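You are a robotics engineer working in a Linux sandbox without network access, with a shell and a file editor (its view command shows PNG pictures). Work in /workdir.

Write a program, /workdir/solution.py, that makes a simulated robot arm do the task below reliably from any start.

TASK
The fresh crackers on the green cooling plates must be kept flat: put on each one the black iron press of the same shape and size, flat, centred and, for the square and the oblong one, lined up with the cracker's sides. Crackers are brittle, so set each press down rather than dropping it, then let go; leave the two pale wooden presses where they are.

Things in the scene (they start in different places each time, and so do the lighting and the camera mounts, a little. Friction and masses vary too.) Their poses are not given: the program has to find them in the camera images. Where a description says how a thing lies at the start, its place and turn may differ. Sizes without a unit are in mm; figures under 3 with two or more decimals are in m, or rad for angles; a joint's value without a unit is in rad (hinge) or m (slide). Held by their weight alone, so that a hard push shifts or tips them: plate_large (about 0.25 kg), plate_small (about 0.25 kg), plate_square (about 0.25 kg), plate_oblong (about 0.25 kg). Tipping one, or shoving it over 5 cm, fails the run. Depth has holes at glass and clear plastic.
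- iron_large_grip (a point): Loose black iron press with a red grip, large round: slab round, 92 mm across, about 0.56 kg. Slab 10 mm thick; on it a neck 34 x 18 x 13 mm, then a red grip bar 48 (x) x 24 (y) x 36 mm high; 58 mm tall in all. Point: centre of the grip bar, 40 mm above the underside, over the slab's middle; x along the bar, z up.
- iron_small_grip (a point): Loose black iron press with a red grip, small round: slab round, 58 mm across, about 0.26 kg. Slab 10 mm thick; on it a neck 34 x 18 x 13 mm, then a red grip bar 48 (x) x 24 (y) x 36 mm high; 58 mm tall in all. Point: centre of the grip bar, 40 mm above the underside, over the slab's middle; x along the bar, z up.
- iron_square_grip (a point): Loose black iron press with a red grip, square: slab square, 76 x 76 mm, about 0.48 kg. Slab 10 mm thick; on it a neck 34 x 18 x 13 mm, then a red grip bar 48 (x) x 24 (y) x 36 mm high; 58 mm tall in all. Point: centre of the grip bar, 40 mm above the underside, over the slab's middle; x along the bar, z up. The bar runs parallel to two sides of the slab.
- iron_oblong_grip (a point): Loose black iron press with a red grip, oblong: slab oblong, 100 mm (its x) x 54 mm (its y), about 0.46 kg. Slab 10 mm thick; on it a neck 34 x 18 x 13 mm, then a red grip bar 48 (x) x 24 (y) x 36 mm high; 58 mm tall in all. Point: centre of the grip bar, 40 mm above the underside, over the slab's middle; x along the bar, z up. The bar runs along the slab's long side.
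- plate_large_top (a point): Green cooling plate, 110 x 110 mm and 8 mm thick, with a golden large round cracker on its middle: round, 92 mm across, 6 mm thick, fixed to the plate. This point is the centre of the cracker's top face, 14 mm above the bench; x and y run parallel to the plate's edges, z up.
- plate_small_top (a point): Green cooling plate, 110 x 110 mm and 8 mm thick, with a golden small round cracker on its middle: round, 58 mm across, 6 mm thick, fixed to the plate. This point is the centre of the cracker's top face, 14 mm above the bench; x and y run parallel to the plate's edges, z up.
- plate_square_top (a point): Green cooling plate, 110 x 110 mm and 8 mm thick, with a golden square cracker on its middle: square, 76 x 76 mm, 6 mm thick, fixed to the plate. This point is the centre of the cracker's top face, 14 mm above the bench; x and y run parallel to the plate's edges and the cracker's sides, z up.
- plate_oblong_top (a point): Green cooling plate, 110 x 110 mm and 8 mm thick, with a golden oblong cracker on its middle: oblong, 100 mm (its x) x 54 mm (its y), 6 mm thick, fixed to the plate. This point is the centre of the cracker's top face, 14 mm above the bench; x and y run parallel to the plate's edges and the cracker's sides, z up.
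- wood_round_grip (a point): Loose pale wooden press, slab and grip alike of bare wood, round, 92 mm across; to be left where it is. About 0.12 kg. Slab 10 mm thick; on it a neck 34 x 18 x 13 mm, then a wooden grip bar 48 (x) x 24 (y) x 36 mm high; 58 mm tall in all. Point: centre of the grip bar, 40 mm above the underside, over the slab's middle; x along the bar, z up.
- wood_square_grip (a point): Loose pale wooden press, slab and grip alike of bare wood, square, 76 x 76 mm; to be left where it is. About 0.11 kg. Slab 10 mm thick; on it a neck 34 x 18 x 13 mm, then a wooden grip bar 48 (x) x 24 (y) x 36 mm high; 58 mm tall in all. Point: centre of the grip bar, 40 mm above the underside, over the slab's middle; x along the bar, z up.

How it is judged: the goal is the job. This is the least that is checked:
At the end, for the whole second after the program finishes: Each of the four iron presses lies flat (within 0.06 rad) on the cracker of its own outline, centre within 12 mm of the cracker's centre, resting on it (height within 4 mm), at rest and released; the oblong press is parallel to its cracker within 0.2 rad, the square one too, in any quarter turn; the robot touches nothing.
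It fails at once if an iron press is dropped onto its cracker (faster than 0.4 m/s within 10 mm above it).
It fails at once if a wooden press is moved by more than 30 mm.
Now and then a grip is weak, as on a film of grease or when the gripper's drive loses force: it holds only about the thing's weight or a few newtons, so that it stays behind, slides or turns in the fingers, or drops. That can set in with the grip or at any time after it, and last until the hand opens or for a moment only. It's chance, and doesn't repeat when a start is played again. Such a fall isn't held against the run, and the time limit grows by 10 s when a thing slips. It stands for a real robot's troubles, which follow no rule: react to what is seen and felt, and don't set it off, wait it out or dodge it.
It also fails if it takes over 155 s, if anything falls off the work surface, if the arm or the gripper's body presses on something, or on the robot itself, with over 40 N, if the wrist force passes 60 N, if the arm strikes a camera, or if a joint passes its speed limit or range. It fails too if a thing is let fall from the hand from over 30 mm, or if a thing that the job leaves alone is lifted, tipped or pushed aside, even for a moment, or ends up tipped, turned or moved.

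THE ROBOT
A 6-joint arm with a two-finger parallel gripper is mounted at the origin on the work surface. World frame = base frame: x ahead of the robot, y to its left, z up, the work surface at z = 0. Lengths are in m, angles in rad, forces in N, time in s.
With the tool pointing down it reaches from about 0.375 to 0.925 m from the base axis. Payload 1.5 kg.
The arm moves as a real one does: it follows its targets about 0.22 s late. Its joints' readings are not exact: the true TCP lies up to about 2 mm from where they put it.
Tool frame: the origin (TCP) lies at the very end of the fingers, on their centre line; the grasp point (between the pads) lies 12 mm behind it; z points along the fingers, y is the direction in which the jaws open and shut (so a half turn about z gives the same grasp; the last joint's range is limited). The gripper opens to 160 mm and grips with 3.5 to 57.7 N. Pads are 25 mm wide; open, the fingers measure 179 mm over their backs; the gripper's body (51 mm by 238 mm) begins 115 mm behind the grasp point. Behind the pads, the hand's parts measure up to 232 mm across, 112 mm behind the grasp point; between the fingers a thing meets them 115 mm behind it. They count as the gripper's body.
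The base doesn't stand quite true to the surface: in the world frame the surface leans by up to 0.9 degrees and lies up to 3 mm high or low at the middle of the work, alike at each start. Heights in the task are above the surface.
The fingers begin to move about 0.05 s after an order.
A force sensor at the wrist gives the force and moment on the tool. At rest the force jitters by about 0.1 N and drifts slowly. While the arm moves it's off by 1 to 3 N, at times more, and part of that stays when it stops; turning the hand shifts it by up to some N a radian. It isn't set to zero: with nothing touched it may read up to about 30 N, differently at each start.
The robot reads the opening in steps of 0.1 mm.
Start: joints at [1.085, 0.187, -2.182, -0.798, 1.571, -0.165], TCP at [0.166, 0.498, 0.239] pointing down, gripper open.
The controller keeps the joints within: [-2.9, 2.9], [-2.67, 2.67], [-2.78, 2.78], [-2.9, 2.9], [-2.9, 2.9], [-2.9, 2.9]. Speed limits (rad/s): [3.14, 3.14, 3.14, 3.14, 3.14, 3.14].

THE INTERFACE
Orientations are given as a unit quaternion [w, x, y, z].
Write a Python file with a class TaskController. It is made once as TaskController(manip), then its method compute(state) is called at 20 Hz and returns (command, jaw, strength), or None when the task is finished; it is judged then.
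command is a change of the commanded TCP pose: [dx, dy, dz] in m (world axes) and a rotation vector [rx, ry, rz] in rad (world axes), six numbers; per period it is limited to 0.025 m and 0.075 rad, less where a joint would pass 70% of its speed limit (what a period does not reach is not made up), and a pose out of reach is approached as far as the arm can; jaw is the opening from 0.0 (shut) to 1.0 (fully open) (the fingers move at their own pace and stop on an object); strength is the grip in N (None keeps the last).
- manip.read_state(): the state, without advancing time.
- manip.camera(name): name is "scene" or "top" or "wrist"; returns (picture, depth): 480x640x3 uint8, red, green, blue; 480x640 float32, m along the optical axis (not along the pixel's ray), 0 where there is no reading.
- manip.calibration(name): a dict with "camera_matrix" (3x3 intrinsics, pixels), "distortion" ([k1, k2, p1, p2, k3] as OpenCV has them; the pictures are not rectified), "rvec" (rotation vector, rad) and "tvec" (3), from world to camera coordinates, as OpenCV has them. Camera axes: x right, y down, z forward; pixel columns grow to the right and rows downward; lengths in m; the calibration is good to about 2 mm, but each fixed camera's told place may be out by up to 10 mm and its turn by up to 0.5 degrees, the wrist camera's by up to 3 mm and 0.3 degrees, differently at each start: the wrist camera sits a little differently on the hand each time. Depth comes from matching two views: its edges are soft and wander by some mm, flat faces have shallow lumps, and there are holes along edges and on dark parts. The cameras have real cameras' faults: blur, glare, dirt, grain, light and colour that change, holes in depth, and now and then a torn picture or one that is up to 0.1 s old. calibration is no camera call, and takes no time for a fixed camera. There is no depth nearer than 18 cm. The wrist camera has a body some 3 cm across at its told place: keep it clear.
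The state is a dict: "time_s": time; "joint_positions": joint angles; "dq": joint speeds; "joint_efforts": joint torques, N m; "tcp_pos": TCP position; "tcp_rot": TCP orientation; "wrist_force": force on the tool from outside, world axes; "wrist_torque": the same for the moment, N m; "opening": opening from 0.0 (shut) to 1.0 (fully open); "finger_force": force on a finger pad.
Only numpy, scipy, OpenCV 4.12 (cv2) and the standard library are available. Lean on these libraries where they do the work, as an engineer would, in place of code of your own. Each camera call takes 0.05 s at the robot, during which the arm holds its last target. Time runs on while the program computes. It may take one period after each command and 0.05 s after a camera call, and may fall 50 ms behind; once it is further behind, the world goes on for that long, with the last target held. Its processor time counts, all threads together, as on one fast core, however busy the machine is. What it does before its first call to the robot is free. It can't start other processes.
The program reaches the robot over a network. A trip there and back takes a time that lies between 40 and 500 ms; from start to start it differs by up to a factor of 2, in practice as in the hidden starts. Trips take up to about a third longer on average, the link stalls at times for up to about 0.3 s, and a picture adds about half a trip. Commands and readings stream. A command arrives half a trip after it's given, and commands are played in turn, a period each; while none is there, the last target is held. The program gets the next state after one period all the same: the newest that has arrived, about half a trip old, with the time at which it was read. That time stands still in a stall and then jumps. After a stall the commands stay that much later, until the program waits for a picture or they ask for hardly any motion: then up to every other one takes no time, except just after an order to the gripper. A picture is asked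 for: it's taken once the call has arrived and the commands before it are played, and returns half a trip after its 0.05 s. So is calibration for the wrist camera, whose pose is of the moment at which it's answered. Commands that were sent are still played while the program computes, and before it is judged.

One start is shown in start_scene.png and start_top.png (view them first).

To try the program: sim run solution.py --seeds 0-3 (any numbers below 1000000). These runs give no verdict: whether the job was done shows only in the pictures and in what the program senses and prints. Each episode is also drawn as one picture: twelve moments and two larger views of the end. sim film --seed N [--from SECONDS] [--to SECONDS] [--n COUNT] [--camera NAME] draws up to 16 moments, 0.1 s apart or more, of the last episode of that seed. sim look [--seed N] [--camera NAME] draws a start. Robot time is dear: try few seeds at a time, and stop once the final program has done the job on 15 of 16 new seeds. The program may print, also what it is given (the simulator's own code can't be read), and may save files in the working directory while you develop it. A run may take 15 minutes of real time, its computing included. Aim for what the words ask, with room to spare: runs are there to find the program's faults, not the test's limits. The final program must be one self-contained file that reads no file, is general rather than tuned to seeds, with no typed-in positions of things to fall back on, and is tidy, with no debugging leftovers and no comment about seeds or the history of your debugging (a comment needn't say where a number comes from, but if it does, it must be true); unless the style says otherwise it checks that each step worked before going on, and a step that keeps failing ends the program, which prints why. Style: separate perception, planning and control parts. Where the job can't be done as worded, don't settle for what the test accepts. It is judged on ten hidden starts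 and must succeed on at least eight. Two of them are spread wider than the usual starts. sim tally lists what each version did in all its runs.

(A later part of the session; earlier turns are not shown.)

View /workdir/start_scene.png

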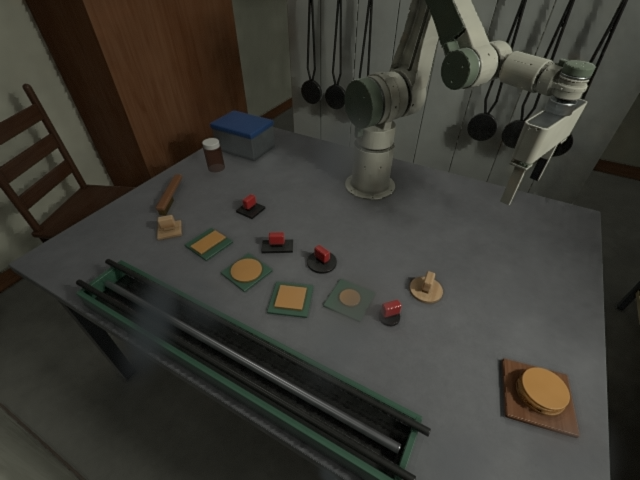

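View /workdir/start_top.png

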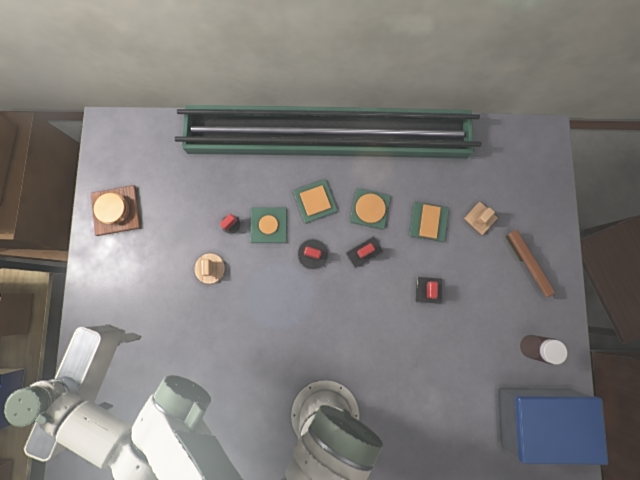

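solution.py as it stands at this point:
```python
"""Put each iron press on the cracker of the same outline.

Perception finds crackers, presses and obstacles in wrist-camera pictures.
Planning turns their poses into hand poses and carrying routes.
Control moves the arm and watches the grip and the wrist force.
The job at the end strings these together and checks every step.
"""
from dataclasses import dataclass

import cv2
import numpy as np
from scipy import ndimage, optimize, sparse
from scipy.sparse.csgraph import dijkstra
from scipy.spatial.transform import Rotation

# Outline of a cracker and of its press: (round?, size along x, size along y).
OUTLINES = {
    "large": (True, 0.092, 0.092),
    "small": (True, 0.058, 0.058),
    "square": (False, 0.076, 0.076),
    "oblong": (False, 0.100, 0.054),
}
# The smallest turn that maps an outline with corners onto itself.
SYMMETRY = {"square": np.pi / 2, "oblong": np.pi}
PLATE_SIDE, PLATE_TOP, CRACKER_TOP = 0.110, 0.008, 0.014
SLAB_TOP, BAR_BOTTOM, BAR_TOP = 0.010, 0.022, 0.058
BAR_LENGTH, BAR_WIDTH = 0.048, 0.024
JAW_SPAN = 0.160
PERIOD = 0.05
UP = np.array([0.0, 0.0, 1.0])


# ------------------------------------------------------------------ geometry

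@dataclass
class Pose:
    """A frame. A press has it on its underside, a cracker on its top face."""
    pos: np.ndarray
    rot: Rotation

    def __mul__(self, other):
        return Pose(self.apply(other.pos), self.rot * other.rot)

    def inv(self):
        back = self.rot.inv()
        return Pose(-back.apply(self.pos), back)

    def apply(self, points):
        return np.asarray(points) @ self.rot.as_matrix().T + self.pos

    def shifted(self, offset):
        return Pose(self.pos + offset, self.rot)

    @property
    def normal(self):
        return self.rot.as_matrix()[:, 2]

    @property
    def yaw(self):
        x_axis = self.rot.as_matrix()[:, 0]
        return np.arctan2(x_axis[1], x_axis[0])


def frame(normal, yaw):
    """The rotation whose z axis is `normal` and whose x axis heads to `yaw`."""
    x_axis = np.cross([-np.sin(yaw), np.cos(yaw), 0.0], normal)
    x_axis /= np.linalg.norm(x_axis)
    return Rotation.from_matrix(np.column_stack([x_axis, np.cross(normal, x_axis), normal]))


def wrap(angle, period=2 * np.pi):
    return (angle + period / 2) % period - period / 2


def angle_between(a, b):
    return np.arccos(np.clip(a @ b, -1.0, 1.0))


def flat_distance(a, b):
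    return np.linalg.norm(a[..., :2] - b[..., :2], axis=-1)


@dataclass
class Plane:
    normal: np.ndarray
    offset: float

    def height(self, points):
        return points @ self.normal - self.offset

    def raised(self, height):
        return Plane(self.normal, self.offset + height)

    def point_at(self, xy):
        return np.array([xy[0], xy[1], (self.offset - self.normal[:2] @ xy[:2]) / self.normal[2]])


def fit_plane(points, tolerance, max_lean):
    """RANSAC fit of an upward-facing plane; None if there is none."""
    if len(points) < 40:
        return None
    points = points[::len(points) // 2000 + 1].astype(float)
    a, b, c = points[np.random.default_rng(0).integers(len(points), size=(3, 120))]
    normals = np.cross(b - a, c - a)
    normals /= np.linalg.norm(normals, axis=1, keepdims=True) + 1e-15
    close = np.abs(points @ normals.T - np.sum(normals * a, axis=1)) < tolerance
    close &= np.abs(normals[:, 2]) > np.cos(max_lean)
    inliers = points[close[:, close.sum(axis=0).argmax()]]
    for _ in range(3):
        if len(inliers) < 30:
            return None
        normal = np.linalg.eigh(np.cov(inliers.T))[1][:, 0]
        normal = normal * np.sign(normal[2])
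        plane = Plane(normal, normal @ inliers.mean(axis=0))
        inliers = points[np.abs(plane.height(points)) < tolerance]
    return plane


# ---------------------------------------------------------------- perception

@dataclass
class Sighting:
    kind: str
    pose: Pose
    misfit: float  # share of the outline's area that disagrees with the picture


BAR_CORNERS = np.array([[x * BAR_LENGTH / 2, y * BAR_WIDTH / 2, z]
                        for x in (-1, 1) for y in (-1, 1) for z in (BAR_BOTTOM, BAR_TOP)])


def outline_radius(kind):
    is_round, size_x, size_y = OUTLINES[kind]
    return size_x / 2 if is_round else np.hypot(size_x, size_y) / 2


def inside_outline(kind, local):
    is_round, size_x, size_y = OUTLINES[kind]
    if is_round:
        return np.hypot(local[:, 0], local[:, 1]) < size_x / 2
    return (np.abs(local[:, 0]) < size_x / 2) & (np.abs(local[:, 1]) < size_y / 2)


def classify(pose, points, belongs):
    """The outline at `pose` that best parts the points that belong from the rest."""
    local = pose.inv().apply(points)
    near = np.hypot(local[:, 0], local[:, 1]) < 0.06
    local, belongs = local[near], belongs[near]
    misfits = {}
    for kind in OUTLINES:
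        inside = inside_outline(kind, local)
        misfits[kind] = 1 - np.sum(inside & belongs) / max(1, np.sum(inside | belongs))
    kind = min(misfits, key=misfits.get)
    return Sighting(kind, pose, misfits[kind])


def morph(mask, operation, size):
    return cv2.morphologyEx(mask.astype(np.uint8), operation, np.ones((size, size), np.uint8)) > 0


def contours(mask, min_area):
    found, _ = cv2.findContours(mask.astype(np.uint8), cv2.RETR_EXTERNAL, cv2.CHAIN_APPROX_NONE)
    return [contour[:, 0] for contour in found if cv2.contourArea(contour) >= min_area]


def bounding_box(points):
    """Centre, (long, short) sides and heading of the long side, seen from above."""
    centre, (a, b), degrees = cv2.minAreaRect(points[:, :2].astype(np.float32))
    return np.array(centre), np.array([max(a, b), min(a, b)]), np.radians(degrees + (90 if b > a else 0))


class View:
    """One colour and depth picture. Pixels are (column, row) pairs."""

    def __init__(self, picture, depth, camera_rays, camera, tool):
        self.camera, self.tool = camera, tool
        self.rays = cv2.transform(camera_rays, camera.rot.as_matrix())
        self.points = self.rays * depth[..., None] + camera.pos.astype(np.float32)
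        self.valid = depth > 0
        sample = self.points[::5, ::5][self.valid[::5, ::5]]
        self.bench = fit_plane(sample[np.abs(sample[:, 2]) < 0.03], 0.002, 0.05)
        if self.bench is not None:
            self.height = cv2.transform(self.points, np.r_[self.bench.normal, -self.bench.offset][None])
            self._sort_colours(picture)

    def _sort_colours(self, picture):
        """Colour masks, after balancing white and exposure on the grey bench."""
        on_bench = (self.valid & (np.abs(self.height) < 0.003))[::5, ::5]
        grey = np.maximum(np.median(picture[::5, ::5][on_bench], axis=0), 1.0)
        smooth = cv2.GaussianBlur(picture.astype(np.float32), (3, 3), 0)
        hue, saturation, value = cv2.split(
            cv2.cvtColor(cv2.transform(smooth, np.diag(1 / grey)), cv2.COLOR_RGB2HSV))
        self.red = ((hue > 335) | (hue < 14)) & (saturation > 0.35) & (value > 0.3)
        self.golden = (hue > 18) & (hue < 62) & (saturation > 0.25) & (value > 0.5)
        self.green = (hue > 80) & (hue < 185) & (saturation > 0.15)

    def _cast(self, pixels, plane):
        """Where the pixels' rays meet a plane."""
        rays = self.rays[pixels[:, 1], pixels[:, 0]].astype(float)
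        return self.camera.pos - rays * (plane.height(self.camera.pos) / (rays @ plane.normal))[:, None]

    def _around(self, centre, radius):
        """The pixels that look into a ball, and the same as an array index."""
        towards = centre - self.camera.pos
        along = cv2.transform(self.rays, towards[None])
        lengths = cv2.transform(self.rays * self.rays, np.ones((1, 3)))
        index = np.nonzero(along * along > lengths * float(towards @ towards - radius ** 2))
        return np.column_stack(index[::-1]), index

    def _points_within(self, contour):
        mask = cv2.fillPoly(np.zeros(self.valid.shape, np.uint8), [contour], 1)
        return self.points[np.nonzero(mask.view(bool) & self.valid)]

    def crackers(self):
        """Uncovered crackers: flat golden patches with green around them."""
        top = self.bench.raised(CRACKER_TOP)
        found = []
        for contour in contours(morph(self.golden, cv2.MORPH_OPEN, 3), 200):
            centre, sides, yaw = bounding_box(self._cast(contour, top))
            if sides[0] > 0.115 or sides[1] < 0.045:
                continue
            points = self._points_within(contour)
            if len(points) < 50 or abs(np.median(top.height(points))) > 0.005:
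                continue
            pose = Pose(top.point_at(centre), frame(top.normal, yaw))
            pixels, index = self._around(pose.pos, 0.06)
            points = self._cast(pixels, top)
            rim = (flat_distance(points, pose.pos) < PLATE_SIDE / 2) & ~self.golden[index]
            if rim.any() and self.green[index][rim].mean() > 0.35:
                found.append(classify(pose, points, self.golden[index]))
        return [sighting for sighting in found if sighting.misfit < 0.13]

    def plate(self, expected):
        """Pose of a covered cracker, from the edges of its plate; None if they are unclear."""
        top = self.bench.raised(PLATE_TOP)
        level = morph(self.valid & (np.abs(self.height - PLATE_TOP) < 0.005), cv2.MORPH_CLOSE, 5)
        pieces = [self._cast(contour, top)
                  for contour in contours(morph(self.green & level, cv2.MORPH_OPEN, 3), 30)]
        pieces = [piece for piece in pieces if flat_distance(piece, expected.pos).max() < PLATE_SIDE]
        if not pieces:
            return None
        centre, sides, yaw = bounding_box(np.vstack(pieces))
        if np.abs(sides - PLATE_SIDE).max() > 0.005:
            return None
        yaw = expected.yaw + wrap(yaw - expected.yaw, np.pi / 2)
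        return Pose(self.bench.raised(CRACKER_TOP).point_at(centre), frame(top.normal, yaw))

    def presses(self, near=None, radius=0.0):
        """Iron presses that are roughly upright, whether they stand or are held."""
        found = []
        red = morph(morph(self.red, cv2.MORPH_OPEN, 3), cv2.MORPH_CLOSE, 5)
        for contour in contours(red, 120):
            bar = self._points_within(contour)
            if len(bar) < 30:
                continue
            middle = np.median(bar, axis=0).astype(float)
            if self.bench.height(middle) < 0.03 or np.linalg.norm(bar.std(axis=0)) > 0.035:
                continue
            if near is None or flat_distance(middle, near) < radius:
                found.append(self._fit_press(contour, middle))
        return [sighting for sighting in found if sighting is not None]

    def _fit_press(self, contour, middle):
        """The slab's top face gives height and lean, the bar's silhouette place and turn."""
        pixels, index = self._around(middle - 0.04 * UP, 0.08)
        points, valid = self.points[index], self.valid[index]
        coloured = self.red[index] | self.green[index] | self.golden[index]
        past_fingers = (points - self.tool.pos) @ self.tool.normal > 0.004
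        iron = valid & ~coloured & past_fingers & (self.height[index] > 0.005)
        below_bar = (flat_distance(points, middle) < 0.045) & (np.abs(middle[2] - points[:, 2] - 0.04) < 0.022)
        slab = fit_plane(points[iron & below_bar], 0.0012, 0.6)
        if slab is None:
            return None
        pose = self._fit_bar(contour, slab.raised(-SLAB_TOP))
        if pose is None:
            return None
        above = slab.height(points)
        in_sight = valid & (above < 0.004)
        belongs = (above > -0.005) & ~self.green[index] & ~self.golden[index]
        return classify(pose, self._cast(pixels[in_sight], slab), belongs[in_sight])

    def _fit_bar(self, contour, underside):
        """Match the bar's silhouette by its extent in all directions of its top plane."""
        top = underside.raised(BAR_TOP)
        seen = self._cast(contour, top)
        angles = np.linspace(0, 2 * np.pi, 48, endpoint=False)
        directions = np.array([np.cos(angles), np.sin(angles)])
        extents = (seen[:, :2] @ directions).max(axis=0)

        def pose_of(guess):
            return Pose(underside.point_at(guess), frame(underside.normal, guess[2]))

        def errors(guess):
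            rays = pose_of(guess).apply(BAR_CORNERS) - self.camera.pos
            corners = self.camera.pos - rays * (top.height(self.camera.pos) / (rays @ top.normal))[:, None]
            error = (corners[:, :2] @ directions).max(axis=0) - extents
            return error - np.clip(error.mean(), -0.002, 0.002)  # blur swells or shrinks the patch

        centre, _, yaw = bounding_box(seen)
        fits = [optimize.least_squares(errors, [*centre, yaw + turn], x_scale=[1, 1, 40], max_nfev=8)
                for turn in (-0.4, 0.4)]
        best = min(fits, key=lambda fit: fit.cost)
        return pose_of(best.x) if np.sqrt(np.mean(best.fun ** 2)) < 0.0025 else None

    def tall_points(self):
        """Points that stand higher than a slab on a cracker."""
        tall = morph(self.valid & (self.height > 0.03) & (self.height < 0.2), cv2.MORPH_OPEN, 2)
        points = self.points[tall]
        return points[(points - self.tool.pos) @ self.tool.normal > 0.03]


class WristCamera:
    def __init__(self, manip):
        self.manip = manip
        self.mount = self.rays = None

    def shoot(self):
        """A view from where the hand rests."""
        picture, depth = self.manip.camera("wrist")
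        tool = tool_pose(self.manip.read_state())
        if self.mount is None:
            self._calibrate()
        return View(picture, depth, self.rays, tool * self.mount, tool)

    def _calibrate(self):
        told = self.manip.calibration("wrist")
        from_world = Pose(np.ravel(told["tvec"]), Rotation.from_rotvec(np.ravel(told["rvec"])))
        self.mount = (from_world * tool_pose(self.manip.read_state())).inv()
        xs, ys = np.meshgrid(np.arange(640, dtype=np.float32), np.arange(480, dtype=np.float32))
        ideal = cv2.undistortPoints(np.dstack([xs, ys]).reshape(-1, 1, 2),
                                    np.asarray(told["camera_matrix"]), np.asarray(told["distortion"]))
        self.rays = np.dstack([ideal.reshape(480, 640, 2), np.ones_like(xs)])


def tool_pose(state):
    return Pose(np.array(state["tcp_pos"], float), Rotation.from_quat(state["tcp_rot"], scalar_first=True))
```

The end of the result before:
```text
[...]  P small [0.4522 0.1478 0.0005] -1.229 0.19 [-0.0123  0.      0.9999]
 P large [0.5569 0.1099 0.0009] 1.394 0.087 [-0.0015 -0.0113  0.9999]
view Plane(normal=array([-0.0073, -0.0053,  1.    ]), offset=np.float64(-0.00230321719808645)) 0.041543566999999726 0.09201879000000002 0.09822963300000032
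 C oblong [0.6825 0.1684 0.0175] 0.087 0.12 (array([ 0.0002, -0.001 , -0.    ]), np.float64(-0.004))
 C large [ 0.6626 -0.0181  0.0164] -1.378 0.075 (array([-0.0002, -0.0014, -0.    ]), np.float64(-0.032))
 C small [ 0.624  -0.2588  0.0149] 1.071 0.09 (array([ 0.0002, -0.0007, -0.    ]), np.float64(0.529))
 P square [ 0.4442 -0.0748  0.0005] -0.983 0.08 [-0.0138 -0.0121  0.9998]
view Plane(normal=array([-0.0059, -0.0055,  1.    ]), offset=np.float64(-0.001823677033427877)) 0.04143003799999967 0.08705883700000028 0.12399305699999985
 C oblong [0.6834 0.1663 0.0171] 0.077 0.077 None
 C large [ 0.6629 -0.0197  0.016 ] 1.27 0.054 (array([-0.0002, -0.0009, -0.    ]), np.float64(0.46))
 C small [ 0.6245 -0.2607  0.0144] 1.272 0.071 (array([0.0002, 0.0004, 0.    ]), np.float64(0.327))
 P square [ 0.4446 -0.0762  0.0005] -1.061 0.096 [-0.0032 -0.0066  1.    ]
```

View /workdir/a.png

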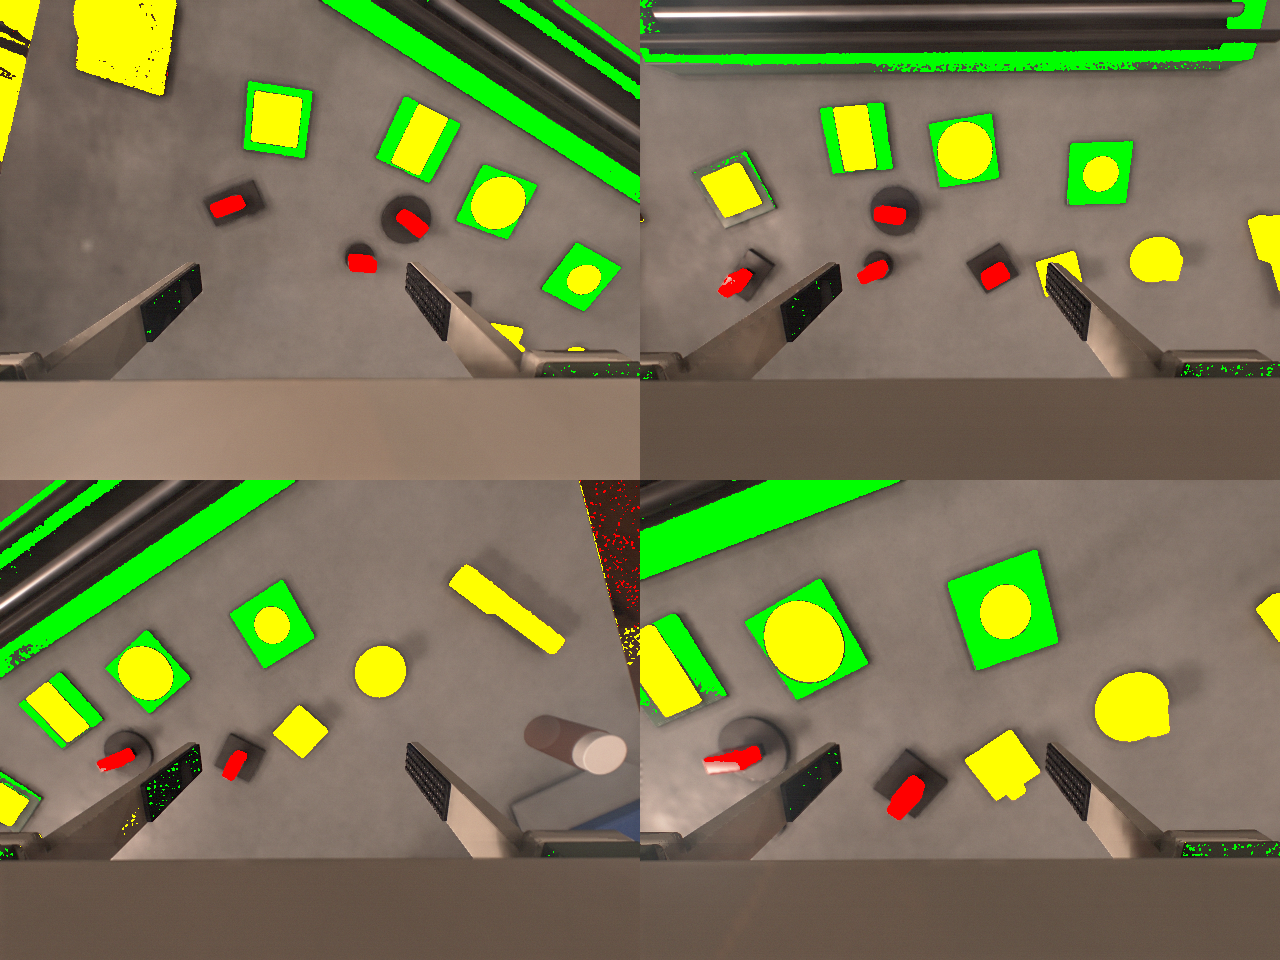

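```bash
cd /workdir; python3 - <<'E'
s=open('perc.py').read()
s=s.replace('''        hue, saturation, value = cv2.split(
            cv2.cvtColor(cv2.transform(smooth, np.diag(1 / grey)), cv2.COLOR_RGB2HSV))
        self.red = ((hue > 335) | (hue < 14)) & (saturation > 0.35) & (value > 0.3)
''','''        hue, saturation, value = cv2.split(
            cv2.cvtColor(cv2.transform(smooth, np.diag(1 / grey)), cv2.COLOR_RGB2HSV))
        self.chroma = saturation * value  # unlike saturation, this survives white glare
        pink_bar = (self.chroma > 0.2) & self.valid & (self.height > 0.04) & (self.along_tool > -0.04)
        self.red = ((hue > 335) | (hue < 14)) & ((saturation > 0.35) | pink_bar) & (value > 0.3)
''')
s=s.replace('''            self._sort_colours(picture)
''','''            self.along_tool = cv2.transform(self.points, np.r_[tool.normal, -tool.normal @ tool.pos][None])
            self._sort_colours(picture)
''')
s=s.replace('''        past_fingers = (points - self.tool.pos) @ self.tool.normal > 0.004
''','''        past_fingers = self.along_tool[index] > 0.004
''')
s=s.replace('''        points = self.points[tall]
        return points[(points - self.tool.pos) @ self.tool.normal > 0.03]
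''','''        return self.points[np.nonzero(tall & (self.along_tool > 0.03))]
''')
s=s.replace('''            if rim.any() and self.green[index][rim].mean() > 0.35:
                found.append(classify(pose, points, self.golden[index]))
        return [sighting for sighting in found if sighting.misfit < 0.13]''','''            on_plate = self.green[index] | (np.abs(self.height[index] - PLATE_TOP - 0.001) < 0.003)
            if rim.any() and on_plate[rim].mean() > 0.6:
                golden, chroma = self.golden[index], self.chroma[index]
                found.append(classify(pose, points, golden & (chroma > 0.5 * np.median(chroma[golden]))))
        return [sighting for sighting in found if sighting.misfit < 0.13]''')
s=s.replace("flat golden patches with green around them","flat golden patches with a plate around them")
s+='''

# ------------------------------------------------------------------ planning

REACH = (0.385, 0.88)
TURN_SPEED = 1.15
RAMP_STEPS = 7
TRAVEL_HEIGHT = 0.115  # of the empty fingers
LOW_CARRY, HIGH_CARRY = 0.045, 0.100  # of a press: over slabs only, or over grips too
GRASP_HEIGHT = 0.022  # of the fingertips above the press's underside
FINGERS_DOWN = Rotation.from_rotvec([np.pi, 0.0, 0.0])
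# Where the hand stands to look at a thing, in order of choice: (behind, beside, above).
VIEWPOINTS = [(0.05, 0.0, 0.12), (0.05, 0.0, 0.13), (0.12, 0.0, 0.14), (0.06, 0.09, 0.15), (0.06, -0.09, 0.15)]
# Where it stands to look over the bench: (bearing, distance from the base, height).
SWEEP = [(0.6, 0.47, 0.30), (0.0, 0.47, 0.30), (-0.6, 0.47, 0.30)]
EXTRA_SWEEP = [(-0.9, 0.42, 0.32), (-0.3, 0.42, 0.32), (0.3, 0.42, 0.32), (0.9, 0.42, 0.32),
               (0.6, 0.60, 0.25), (0.0, 0.60, 0.25), (-0.6, 0.60, 0.25)]


def bearing(pos):
    return np.arctan2(pos[1], pos[0])


def wrist_turn(pos, yaw):
    """About how far the last joint is from its middle, with the hand at `pos` heading to `yaw`."""
    return wrap(yaw - bearing(pos) + 0.16)


def hand_pose(pos, yaw):
    """The hand pointing down, as near to `pos` as it reaches."""
    distance = np.hypot(pos[0], pos[1])
    return Pose(np.r_[pos[:2] * np.clip(distance, *REACH) / distance, pos[2]], frame(UP, yaw) * FINGERS_DOWN)


def sweep_pose(heading, distance, height):
    return hand_pose(frame(UP, heading).apply([distance, 0.0, height]), heading)


def look_pose(target, yaw, viewpoint):
    behind, beside, above = viewpoint
    return hand_pose(target * [1, 1, 0] + frame(UP, yaw).apply([-behind, beside, above]), yaw)


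def grasp_pose(press, yaw):
    """The hand on the bar, whichever way round is nearer to `yaw`."""
    yaw += wrap(press.yaw - yaw, np.pi)
    return Pose(press.apply(GRASP_HEIGHT * UP), frame(press.normal, yaw) * FINGERS_DOWN)


def place_pose(kind, cracker, held, yaw):
    """The hand heading near `yaw` that seats a press, held at `held` in the tool frame."""
    if kind in SYMMETRY:
        yaw += wrap(cracker.yaw - yaw, SYMMETRY[kind])
    if abs(held.yaw) > np.pi / 2:
        yaw += np.pi
    return Pose(cracker.pos, frame(cracker.normal, yaw)) * held.inv()


def choose_yaws(kind, press, cracker):
    """Hand headings to pick and to place with little turning and an easy wrist."""
    def cost(pair):
        at_pick, at_place = wrist_turn(press.pos, pair[0]), wrist_turn(cracker.pos, pair[1])
        turning = abs(at_place - at_pick + bearing(cracker.pos) - bearing(press.pos))
        return turning + sum(0.3 * turn ** 2 + 10 * max(0, abs(turn) - 1.9) for turn in (at_pick, at_place))

    places = cracker.yaw + np.arange(0, 2 * np.pi, SYMMETRY.get(kind, 0.1))
    return min(((pick, place) for pick in (press.yaw, press.yaw + np.pi) for place in places), key=cost)


def seating_errors(kind, press, cracker):
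    """How far a press is from seated: off centre, height, lean and turn."""
    turn = wrap(press.yaw - cracker.yaw, SYMMETRY[kind]) if kind in SYMMETRY else 0.0
    return np.abs([flat_distance(press.pos, cracker.pos), press.pos[2] - cracker.pos[2],
                   angle_between(press.normal, cracker.normal), turn])


def arc(start, goal):
    """Points on a way that swings around the base rather than cutting past it."""
    polar = np.linspace(*[(bearing(pos), np.hypot(pos[0], pos[1]), pos[2]) for pos in (start, goal)], 20)
    return np.column_stack([polar[:, 1] * np.cos(polar[:, 0]), polar[:, 1] * np.sin(polar[:, 0]), polar[:, 2]])


def trajectory(start, goal, speed, points=None):
    """One pose per period from start to goal, along `points` if given, with soft ends."""
    points = np.array([start.pos, goal.pos]) if points is None else points
    along = np.r_[0.0, np.cumsum(np.linalg.norm(np.diff(points, axis=0), axis=1) + 1e-9)]
    turn = (wrist_turn(goal.pos, goal.yaw) - wrist_turn(start.pos, start.yaw)
            + bearing(goal.pos) - bearing(start.pos))
    lean = (goal.rot * (Rotation.from_rotvec(turn * UP) * start.rot).inv()).as_rotvec()
    duration = max(along[-1] / speed, (abs(turn) + np.linalg.norm(lean)) / TURN_SPEED)
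    rate = np.convolve(np.ones(int(duration / PERIOD) + 1), np.ones(RAMP_STEPS))
    share = np.cumsum(rate) / rate.sum()
    positions = np.column_stack([np.interp(share * along[-1], along, axis) for axis in points.T])
    rotations = (Rotation.from_rotvec(np.outer(share, lean))
                 * Rotation.from_rotvec(np.outer(share, turn * UP)) * start.rot)
    return [Pose(pos, rotations[i]) for i, pos in enumerate(positions)]


class RoutePlanner:
    """Finds ways around tall things, so that a press can be carried low over open bench."""

    CELL = 0.01
    HALF = 100  # cells from the base to the edge of the map

    def __init__(self):
        cells = np.indices((2 * self.HALF + 1,) * 2).reshape(2, -1).T
        xy = (cells - self.HALF) * self.CELL
        distance = np.linalg.norm(xy, axis=1)
        usable = (distance > REACH[0]) & (distance < REACH[1]) & (xy[:, 0] > 0)
        self.cells, self.xy = cells[usable], xy[usable]
        node = np.full((2 * self.HALF + 1,) * 2, -1)
        node[tuple(self.cells.T)] = np.arange(len(self.cells))
        steps = [(1, 0), (0, 1), (1, 1), (1, -1), (2, 1), (2, -1), (1, 2), (1, -2)]
        heads = np.concatenate([node[tuple((self.cells + step).T)] for step in steps])
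        self.tails = np.tile(np.arange(len(self.cells)), len(steps))[heads >= 0]
        self.heads = heads[heads >= 0]
        self.lengths = flat_distance(self.xy[self.tails], self.xy[self.heads])

    def route(self, start, goal, radius, obstacles):
        """Ground points from start to goal for a slab of `radius`, and the height to carry it at."""
        free = np.ones((2 * self.HALF + 1,) * 2, bool)
        taken = np.clip(np.rint(obstacles[:, :2] / self.CELL).astype(int) + self.HALF, 0, 2 * self.HALF)
        free[tuple(taken.T)] = False
        gap = ndimage.distance_transform_edt(free) * self.CELL - radius
        node_gap = gap[tuple(self.cells.T)]
        toll = 1 + 3 * np.clip(1 - node_gap / 0.05, 0, None) ** 2 + 10 * (node_gap < 0.018)
        costs = self.lengths * (toll[self.tails] + toll[self.heads])
        graph = sparse.csr_matrix((costs, (self.tails, self.heads)), shape=(len(self.xy),) * 2)
        first, last = (flat_distance(self.xy, end).argmin() for end in (start, goal))
        _, towards_goal = dijkstra(graph, directed=False, indices=last, return_predecessors=True)
        nodes = [first]
        while nodes[-1] != last:
            nodes.append(towards_goal[nodes[-1]])
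        inner = ndimage.uniform_filter1d(self.xy[nodes], 3, axis=0)[1:-1]
        points = np.vstack([start[:2], inner, goal[:2]])
        narrowest = ndimage.map_coordinates(gap, (points / self.CELL + self.HALF).T, order=1).min()
        return points, LOW_CARRY if narrowest > 0.012 else HIGH_CARRY


# ------------------------------------------------------------------- control

TRAVEL_SPEED, CARRY_SPEED, REACH_SPEED, LOWER_SPEED, TOUCH_SPEED = 0.38, 0.22, 0.12, 0.05, 0.005
GRIP_FORCE = 30.0
OPEN_WIDTH = 0.064
BUMP_FORCE = 12.0


class Setback(Exception):
    """A step did not work; trying again from a fresh look may."""


class JobFailed(Exception):
    """The job cannot go on."""


class Arm:
    """Motions, as generators that yield one robot command per period."""

    def __init__(self, state):
        self.state = state
        self.target = tool_pose(state)
        self.jaw = 1.0

    @property
    def pose(self):
        return tool_pose(self.state)

    @property
    def force(self):
        return np.array(self.state["wrist_force"], float)

    @property
    def width(self):
        return self.state["opening"] * JAW_SPAN

    @property
    def holding(self):
        return self.jaw == 0.0 and self.width > BAR_WIDTH / 2

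    def step(self, pose=None):
        pose = pose or self.target
        command = np.r_[pose.pos - self.target.pos, (pose.rot * self.target.rot.inv()).as_rotvec()]
        self.target = pose
        yield command, self.jaw, GRIP_FORCE

    def wait(self, seconds, until=lambda: False):
        """Hold still; returns whether `until` came true in time."""
        for _ in range(round(seconds / PERIOD)):
            if until():
                return True
            yield from self.step()
        return until()

    def follow(self, poses, stop=lambda: False):
        """Play a trajectory; returns whether `stop` cut it short."""
        for pose in poses:
            if stop():
                return True
            yield from self.step(pose)
        return False

    def move(self, goal, speed, stop=lambda: False, points=None):
        return (yield from self.follow(trajectory(self.target, goal, speed, points), stop))

    def settle(self, stop=lambda: False):
        """Wait until the arm has caught up with its target; returns whether `stop` came first."""
        def still():
            return np.abs(self.state["dq"]).max() < 0.02

        def arrived():
            return still() and np.linalg.norm(self.pose.pos - self.target.pos) < 0.002

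        if not (yield from self.wait(1.2, lambda: stop() or arrived())):
            yield from self.wait(1.0, lambda: stop() or still())
        return stop()

    def move_guarded(self, goal, speed, stop, points=None):
        """Move and come to rest; returns whether `stop` came first."""
        return (yield from self.move(goal, speed, stop, points)) or (yield from self.settle(stop))

    def bump_guard(self):
        before = self.force
        return lambda: np.linalg.norm(self.force - before) > BUMP_FORCE

    def back_off(self):
        """Take the target, which runs ahead, straight back to where the arm was last felt."""
        felt = self.pose.pos
        steps = int(np.linalg.norm(felt - self.target.pos) / 0.02) + 1
        yield from self.follow([Pose(pos, self.target.rot)
                                for pos in np.linspace(self.target.pos, felt, steps + 1)[1:]])

    def rise(self):
        climb = TRAVEL_HEIGHT - self.target.pos[2]
        if climb > 0.005:
            yield from self.move(self.target.shifted(climb * UP), CARRY_SPEED)

    def travel(self, goal):
        """Take the empty hand to a pose above everything on the bench."""
        yield from self.rise()
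        yield from self.move(goal, TRAVEL_SPEED, points=arc(self.target.pos, goal.pos))
        yield from self.settle()

    def mean_force(self):
        readings = []
        for _ in range(3):
            yield from self.step()
            readings.append(self.force)
        return np.mean(readings, axis=0)

    def close(self):
        """Returns whether the fingers have closed on something as wide as a bar."""
        self.jaw = 0.0
        yield from self.wait(2.0, lambda: self.width < BAR_WIDTH + 0.003 and self.state["finger_force"] > GRIP_FORCE / 2)
        yield from self.wait(0.1)
        return abs(self.width - BAR_WIDTH) < 0.003

    def open(self):
        self.jaw = OPEN_WIDTH / JAW_SPAN
        if not (yield from self.wait(4.0, lambda: self.width > OPEN_WIDTH - 0.02)):
            raise JobFailed("the gripper does not open")

    def set_down(self, seat):
        """Lower the held press towards the hand pose `seat` until something bears it.

        Returns whether something does; if not, the press is lost or still hangs.
        """
        hanging = (yield from self.mean_force())[2]

        def borne():
            return self.force[2] - hanging > 6.0

        def stop():
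            return borne() or not self.holding

        if not (yield from self.move(seat.shifted(0.003 * UP), LOWER_SPEED, stop)):
            yield from self.move_guarded(seat.shifted(-0.012 * UP), TOUCH_SPEED, stop)
        touched = borne()
        yield from self.back_off()
        yield from self.wait(0.15)
        return touched


# ------------------------------------------------------------------- the job

ATTEMPTS = 5
SEATED = np.array([0.006, 0.003, 0.05, 0.1])  # most of each of the seating errors
IN_HAND_SHIFT, IN_HAND_TURN = 0.008, 0.15  # more than this counts as slipping


class Job:
    def __init__(self, arm, camera, router):
        self.arm, self.camera, self.router = arm, camera, router
        self.presses, self.crackers = {}, {}
        self.clutter = np.empty((0, 3))
        self.to_do = set(OUTLINES)

    def run(self):
        attempts = dict.fromkeys(OUTLINES, 0)
        try:
            yield from self.survey()
            yield from self.arm.open()
            kind = None
            while self.to_do:
                if kind not in self.to_do:
                    kind = min(self.to_do, key=lambda k: flat_distance(self.crackers[k].pos, self.arm.target.pos))
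                attempts[kind] += 1
                try:
                    yield from self.put_on_cracker(kind)
                    self.to_do.remove(kind)
                except Setback as setback:
                    self.say(f"{kind}: {setback}")
                    if attempts[kind] >= ATTEMPTS:
                        raise JobFailed(f"the {kind} press failed {ATTEMPTS} times, lastly: {setback}")
            self.say("all four presses are on their crackers")
        except JobFailed as failure:
            self.say(f"stopping: {failure}")
        if not self.arm.holding:
            yield from self.arm.rise()

    def say(self, text):
        print(f"[{self.arm.state['time_s']:5.1f} s] {text}")

    def view(self):
        for _ in range(3):
            view = self.camera.shoot()
            if view.bench is not None:
                return view
        raise JobFailed("the wrist camera does not show the bench")

    def view_from(self, pose):
        yield from self.arm.travel(pose)
        view = self.view()
        self.arm.target = view.tool  # commands are relative: at rest, drop any error summed up
        return view

    def survey(self):
        """Look over the bench until every cracker and every press is found."""
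        crackers, presses, tall = [], [], []
        for count, station in enumerate(SWEEP + EXTRA_SWEEP, 1):
            view = yield from self.view_from(sweep_pose(*station))
            crackers += view.crackers()
            presses += [sighting for sighting in view.presses() if sighting.misfit < 0.3]
            tall.append(view.tall_points())
            self.crackers, self.presses = best_of_each(crackers), best_of_each(presses)
            if count >= len(SWEEP) and len(self.crackers) == len(self.presses) == len(OUTLINES):
                break
        else:
            raise JobFailed(f"found only crackers {sorted(self.crackers)} and presses {sorted(self.presses)}")
        self.clutter = np.vstack(tall)
        for press in self.presses.values():
            self.clutter = self.clutter[flat_distance(self.clutter, press.pos) > 0.045]

    def put_on_cracker(self, kind):
        pick_yaw, place_yaw = choose_yaws(kind, self.presses[kind], self.crackers[kind])
        yield from self.look_at_cracker(kind, place_yaw)
        yield from self.look_at_press(kind, pick_yaw)
        if self.is_seated(kind):
            return
        held = yield from self.pick(kind, pick_yaw)
        yield from self.carry(kind, held, place_yaw)
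        yield from self.look_at_press(kind, place_yaw)
        if not self.is_seated(kind):
            raise Setback("the press is not seated on its cracker")
'''
open('head.py','w').write(s)
E
cat > tail.py <<'E'

    def is_seated(self, kind):
        errors = seating_errors(kind, self.presses[kind], self.crackers[kind])
        if errors[0] < PLATE_SIDE / 2:
            self.say(f"{kind}: {1000 * errors[0]:.1f} mm off centre, {1000 * errors[1]:.1f} mm off in height, "
                     f"leaning {errors[2]:.3f} rad, turned {errors[3]:.3f} rad")
        return np.all(errors < SEATED)

    def update_cracker(self, kind, view):
        """Returns whether the view shows where the cracker is."""
        expected = self.crackers[kind]
        bare = [sighting.pose for sighting in view.crackers()
                if sighting.kind == kind and flat_distance(sighting.pose.pos, expected.pos) < PLATE_SIDE / 2]
        pose = bare[0] if bare else view.plate(expected)
        self.crackers[kind] = pose or expected
        return pose is not None

    def look_at_cracker(self, kind, yaw):
        """Seen with the heading it is placed with, the camera mount's error cancels out."""
        for viewpoint in VIEWPOINTS:
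            view = yield from self.view_from(look_pose(self.crackers[kind].pos, yaw, viewpoint))
            covered = flat_distance(self.presses[kind].pos, self.crackers[kind].pos) < 0.09
            if self.update_cracker(kind, view) or covered:
                return
        raise Setback("the cracker cannot be seen")

    def look_at_press(self, kind, yaw):
        """Find the press near where it was last, and its cracker too if that lies under it."""
        others = [pose.pos for other, pose in self.presses.items() if other != kind]
        for viewpoint in VIEWPOINTS:
            expected = self.presses[kind].pos
            view = yield from self.view_from(look_pose(expected, yaw, viewpoint))
            found = [sighting for sighting in view.presses(expected, 0.25)
                     if all(flat_distance(sighting.pose.pos, other) > 0.025 for other in others)]
            if not found:
                continue
            nearest = min(found, key=lambda sighting: (sighting.kind != kind, flat_distance(sighting.pose.pos, expected)))
            press = nearest.pose
            if abs(view.bench.height(press.pos)) < 0.002:
                press = Pose(view.bench.point_at(press.apply(BAR_TOP * UP)), frame(view.bench.normal, press.yaw))
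            self.presses[kind] = press
            if flat_distance(press.pos, expected) < 0.05:
                if flat_distance(press.pos, self.crackers[kind].pos) < PLATE_SIDE / 2:
                    self.update_cracker(kind, view)
                return
        raise Setback("the press cannot be seen standing upright")

    def see_held(self, expected):
        """The held press's pose in the tool frame; `expected` if the picture does not show it."""
        view = self.view()
        found = view.presses(view.tool.pos, 0.04)
        return view.tool.inv() * found[0].pose if found else expected

    def check_holding(self, kind):
        """After a fall, note where to look, and have seated presses nearby checked again."""
        if self.arm.holding:
            return
        self.presses[kind] = Pose(self.arm.pose.pos * [1, 1, 0], frame(UP, self.arm.pose.yaw))
        self.to_do |= {other for other, pose in self.presses.items()
                       if flat_distance(pose.pos, self.arm.pose.pos) < 0.11}
        yield from self.arm.rise()
        yield from self.arm.open()
        raise Setback("the press slipped out of the fingers")

    def pick(self, kind, yaw):
        """Grip and lift the press; returns its pose in the tool frame."""
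        arm, press = self.arm, self.presses[kind]
        grasp = grasp_pose(press, yaw)
        above = grasp.shifted(0.06 * press.normal)
        bumped = arm.bump_guard()
        yield from arm.move(above, TRAVEL_SPEED)
        if (yield from arm.move_guarded(grasp, REACH_SPEED, bumped)):
            yield from arm.back_off()
            raise Setback("the fingers met something on the way to the bar")
        if not (yield from arm.close()):
            yield from arm.open()
            raise Setback("the fingers did not close on the bar")
        yield from arm.move_guarded(grasp.shifted(LOW_CARRY * UP), REACH_SPEED, lambda: not arm.holding)
        yield from self.check_holding(kind)
        gripped = grasp.inv() * press
        held = self.see_held(gripped)
        print("held", held.pos - gripped.pos, held.normal, held.yaw)
        return gripped

    def carry(self, kind, held, yaw):
        arm = self.arm
        seat = place_pose(kind, self.crackers[kind], held, yaw)
        bars = [pose.apply(BAR_CORNERS * [share, 1, 1])
                for other, pose in self.presses.items() if other != kind for share in (0.0, 0.5, 1.0)]
        ground, height = self.router.route(arm.target.pos, seat.pos, outline_radius(kind), np.vstack([self.clutter, *bars]))
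        above = seat.shifted((height - CRACKER_TOP) * UP)
        if above.pos[2] > arm.target.pos[2] + 0.01:
            yield from arm.move(Pose(np.r_[arm.target.pos[:2], above.pos[2]], arm.target.rot), REACH_SPEED)
        points = np.column_stack([ground, np.linspace(arm.target.pos[2], above.pos[2], len(ground))])
        yield from arm.move_guarded(above, CARRY_SPEED, lambda: not arm.holding, points)
        yield from self.check_holding(kind)
        h = self.see_held(held)
        print("held", h.pos - held.pos, h.normal, h.yaw, height)
        touched = yield from arm.set_down(seat)
        print("touched", touched, arm.target.pos - seat.pos)
        yield from self.check_holding(kind)
        self.presses[kind] = arm.pose * held
        yield from arm.open()


class TaskController:
    def __init__(self, manip):
        router = RoutePlanner()
        self.arm = Arm(manip.read_state())
        self.commands = Job(self.arm, WristCamera(manip), router).run()

    def compute(self, state):
        self.arm.state = state
        return next(self.commands, None)
E
cat head.py tail.py > solution.py
python3 - <<'E'
s=open('/workdir/solution.py').read()
s=s.replace('''def morph(''','''def best_of_each(sightings):
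    """One pose per kind and one kind per place, trusting the best fits first."""
    poses = {}
    for sighting in sorted(sightings, key=lambda sighting: sighting.misfit):
        if all(flat_distance(sighting.pose.pos, pose.pos) > 0.04 for pose in poses.values()):
            poses.setdefault(sighting.kind, sighting.pose)
    return poses


def morph(''',1)
open('/workdir/solution.py','w').write(s)
E
cat > hook.py <<'E'

# ---- development logging
import pickle, os, time as _t
np.set_printoptions(precision=4, suppress=True)
_TC = TaskController
class _M:
    def __init__(s, m): s.m = m; s.pics = []; s.cal = None
    def read_state(s): return s.m.read_state()
    def calibration(s, n):
        c = s.m.calibration(n); s.cal = (c, s.m.read_state()); return c
    def camera(s, n):
        r = s.m.camera(n); s.pics.append((r[0], r[1], s.m.read_state())); return r
class TaskController(_TC):
    def __init__(s, m):
        s.m = _M(m); s.log = []; super().__init__(s.m)
    def compute(s, st):
        try:
            r = super().compute(st)
        except Exception:
            import traceback; print(traceback.format_exc()); r = None
        s.log.append((st, s.arm.target.pos, s.arm.jaw))
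        if r is None:
            f = 'data/r%d.pkl' % (int(s.m.pics[0][0].sum()) % 100000)
            pickle.dump((s.m.pics, s.m.cal, s.log), open(f, 'wb')); print(f)
        return r
E
cat solution.py hook.py > dev.py; sim run dev.py --seeds 0; python3 -c "import matplotlib"
```

```text
seed 0: ran (110.43 s, 1.19 s of it while the program computed)
  peaks (forces smoothed over 0.04 s; joint_speed as a share of its limit): {'wrist_N': 12.65, 'joint_speed': 0.47}
  printed:
    [ 17.6 s] small: the press slipped out of the fingers
    held [ 0.001   0.     -0.0004] [ 0.0087  0.0011 -1.    ] 3.136039364707317
    held [ 0.0012  0.0003 -0.0003] [ 0.0068 -0.0053 -1.    ] 3.1292773258307447 0.045
    touched True [ 0.0007 -0.0004  0.0002]
    [ 37.0 s] small: 3.2 mm off centre, 0.1 mm off in height, leaning 0.004 rad, turned 0.000 rad
    [ 48.1 s] large: the press slipped out of the fingers
    held [ 0.0003 -0.      0.    ] [ 0.0071  0.0023 -1.    ] -0.0020338568129392846
    held [ 0.0005 -0.0001  0.0001] [ 0.0056  0.0024 -1.    ] -0.007065873452074472 0.1
    touched True [ 0.0009 -0.      0.0003]
    [ 66.1 s] large: 1.4 mm off centre, 0.1 mm off in height, leaning 0.003 rad, turned 0.000 rad
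    held [ 0.0017 -0.0001 -0.0005] [ 0.0003  0.0036 -1.    ] -3.1348920436270764
    held [ 0.0019 -0.0001 -0.0005] [ 0.0021  0.0013 -1.    ] -0.010977880541114846 0.1
    touched True [ 0.0009  0.0001 -0.0001]
    [ 86.4 s] oblong: 3.7 mm off centre, 0.0 mm off in height, leaning 0.001 rad, turned 0.001 rad
    held [ 0.0009 -0.0001 -0.0005] [ 0.0063 -0.0003 -1.    ] 3.136314879652687
    held [ 0.0014 -0.     -0.0004] [ 0.0013  0.0019 -1.    ] -3.132407878653039 0.1
    touched True [0.0009 0.0006 0.0001]
    [108.4 s] square: 4.0 mm off centre, 0.1 mm off in height, leaning 0.001 rad, turned 0.010 rad
    [108.4 s] all four presses are on their crackers
    data/r95772.pkl
seed 0 drawn, picture: /workdir/pics/film_2_0.png
1 run
Traceback (most recent call last):
  File "<string>", line 1, in <module>
    import matplotlib
ModuleNotFoundError: No module named 'matplotlib'
```

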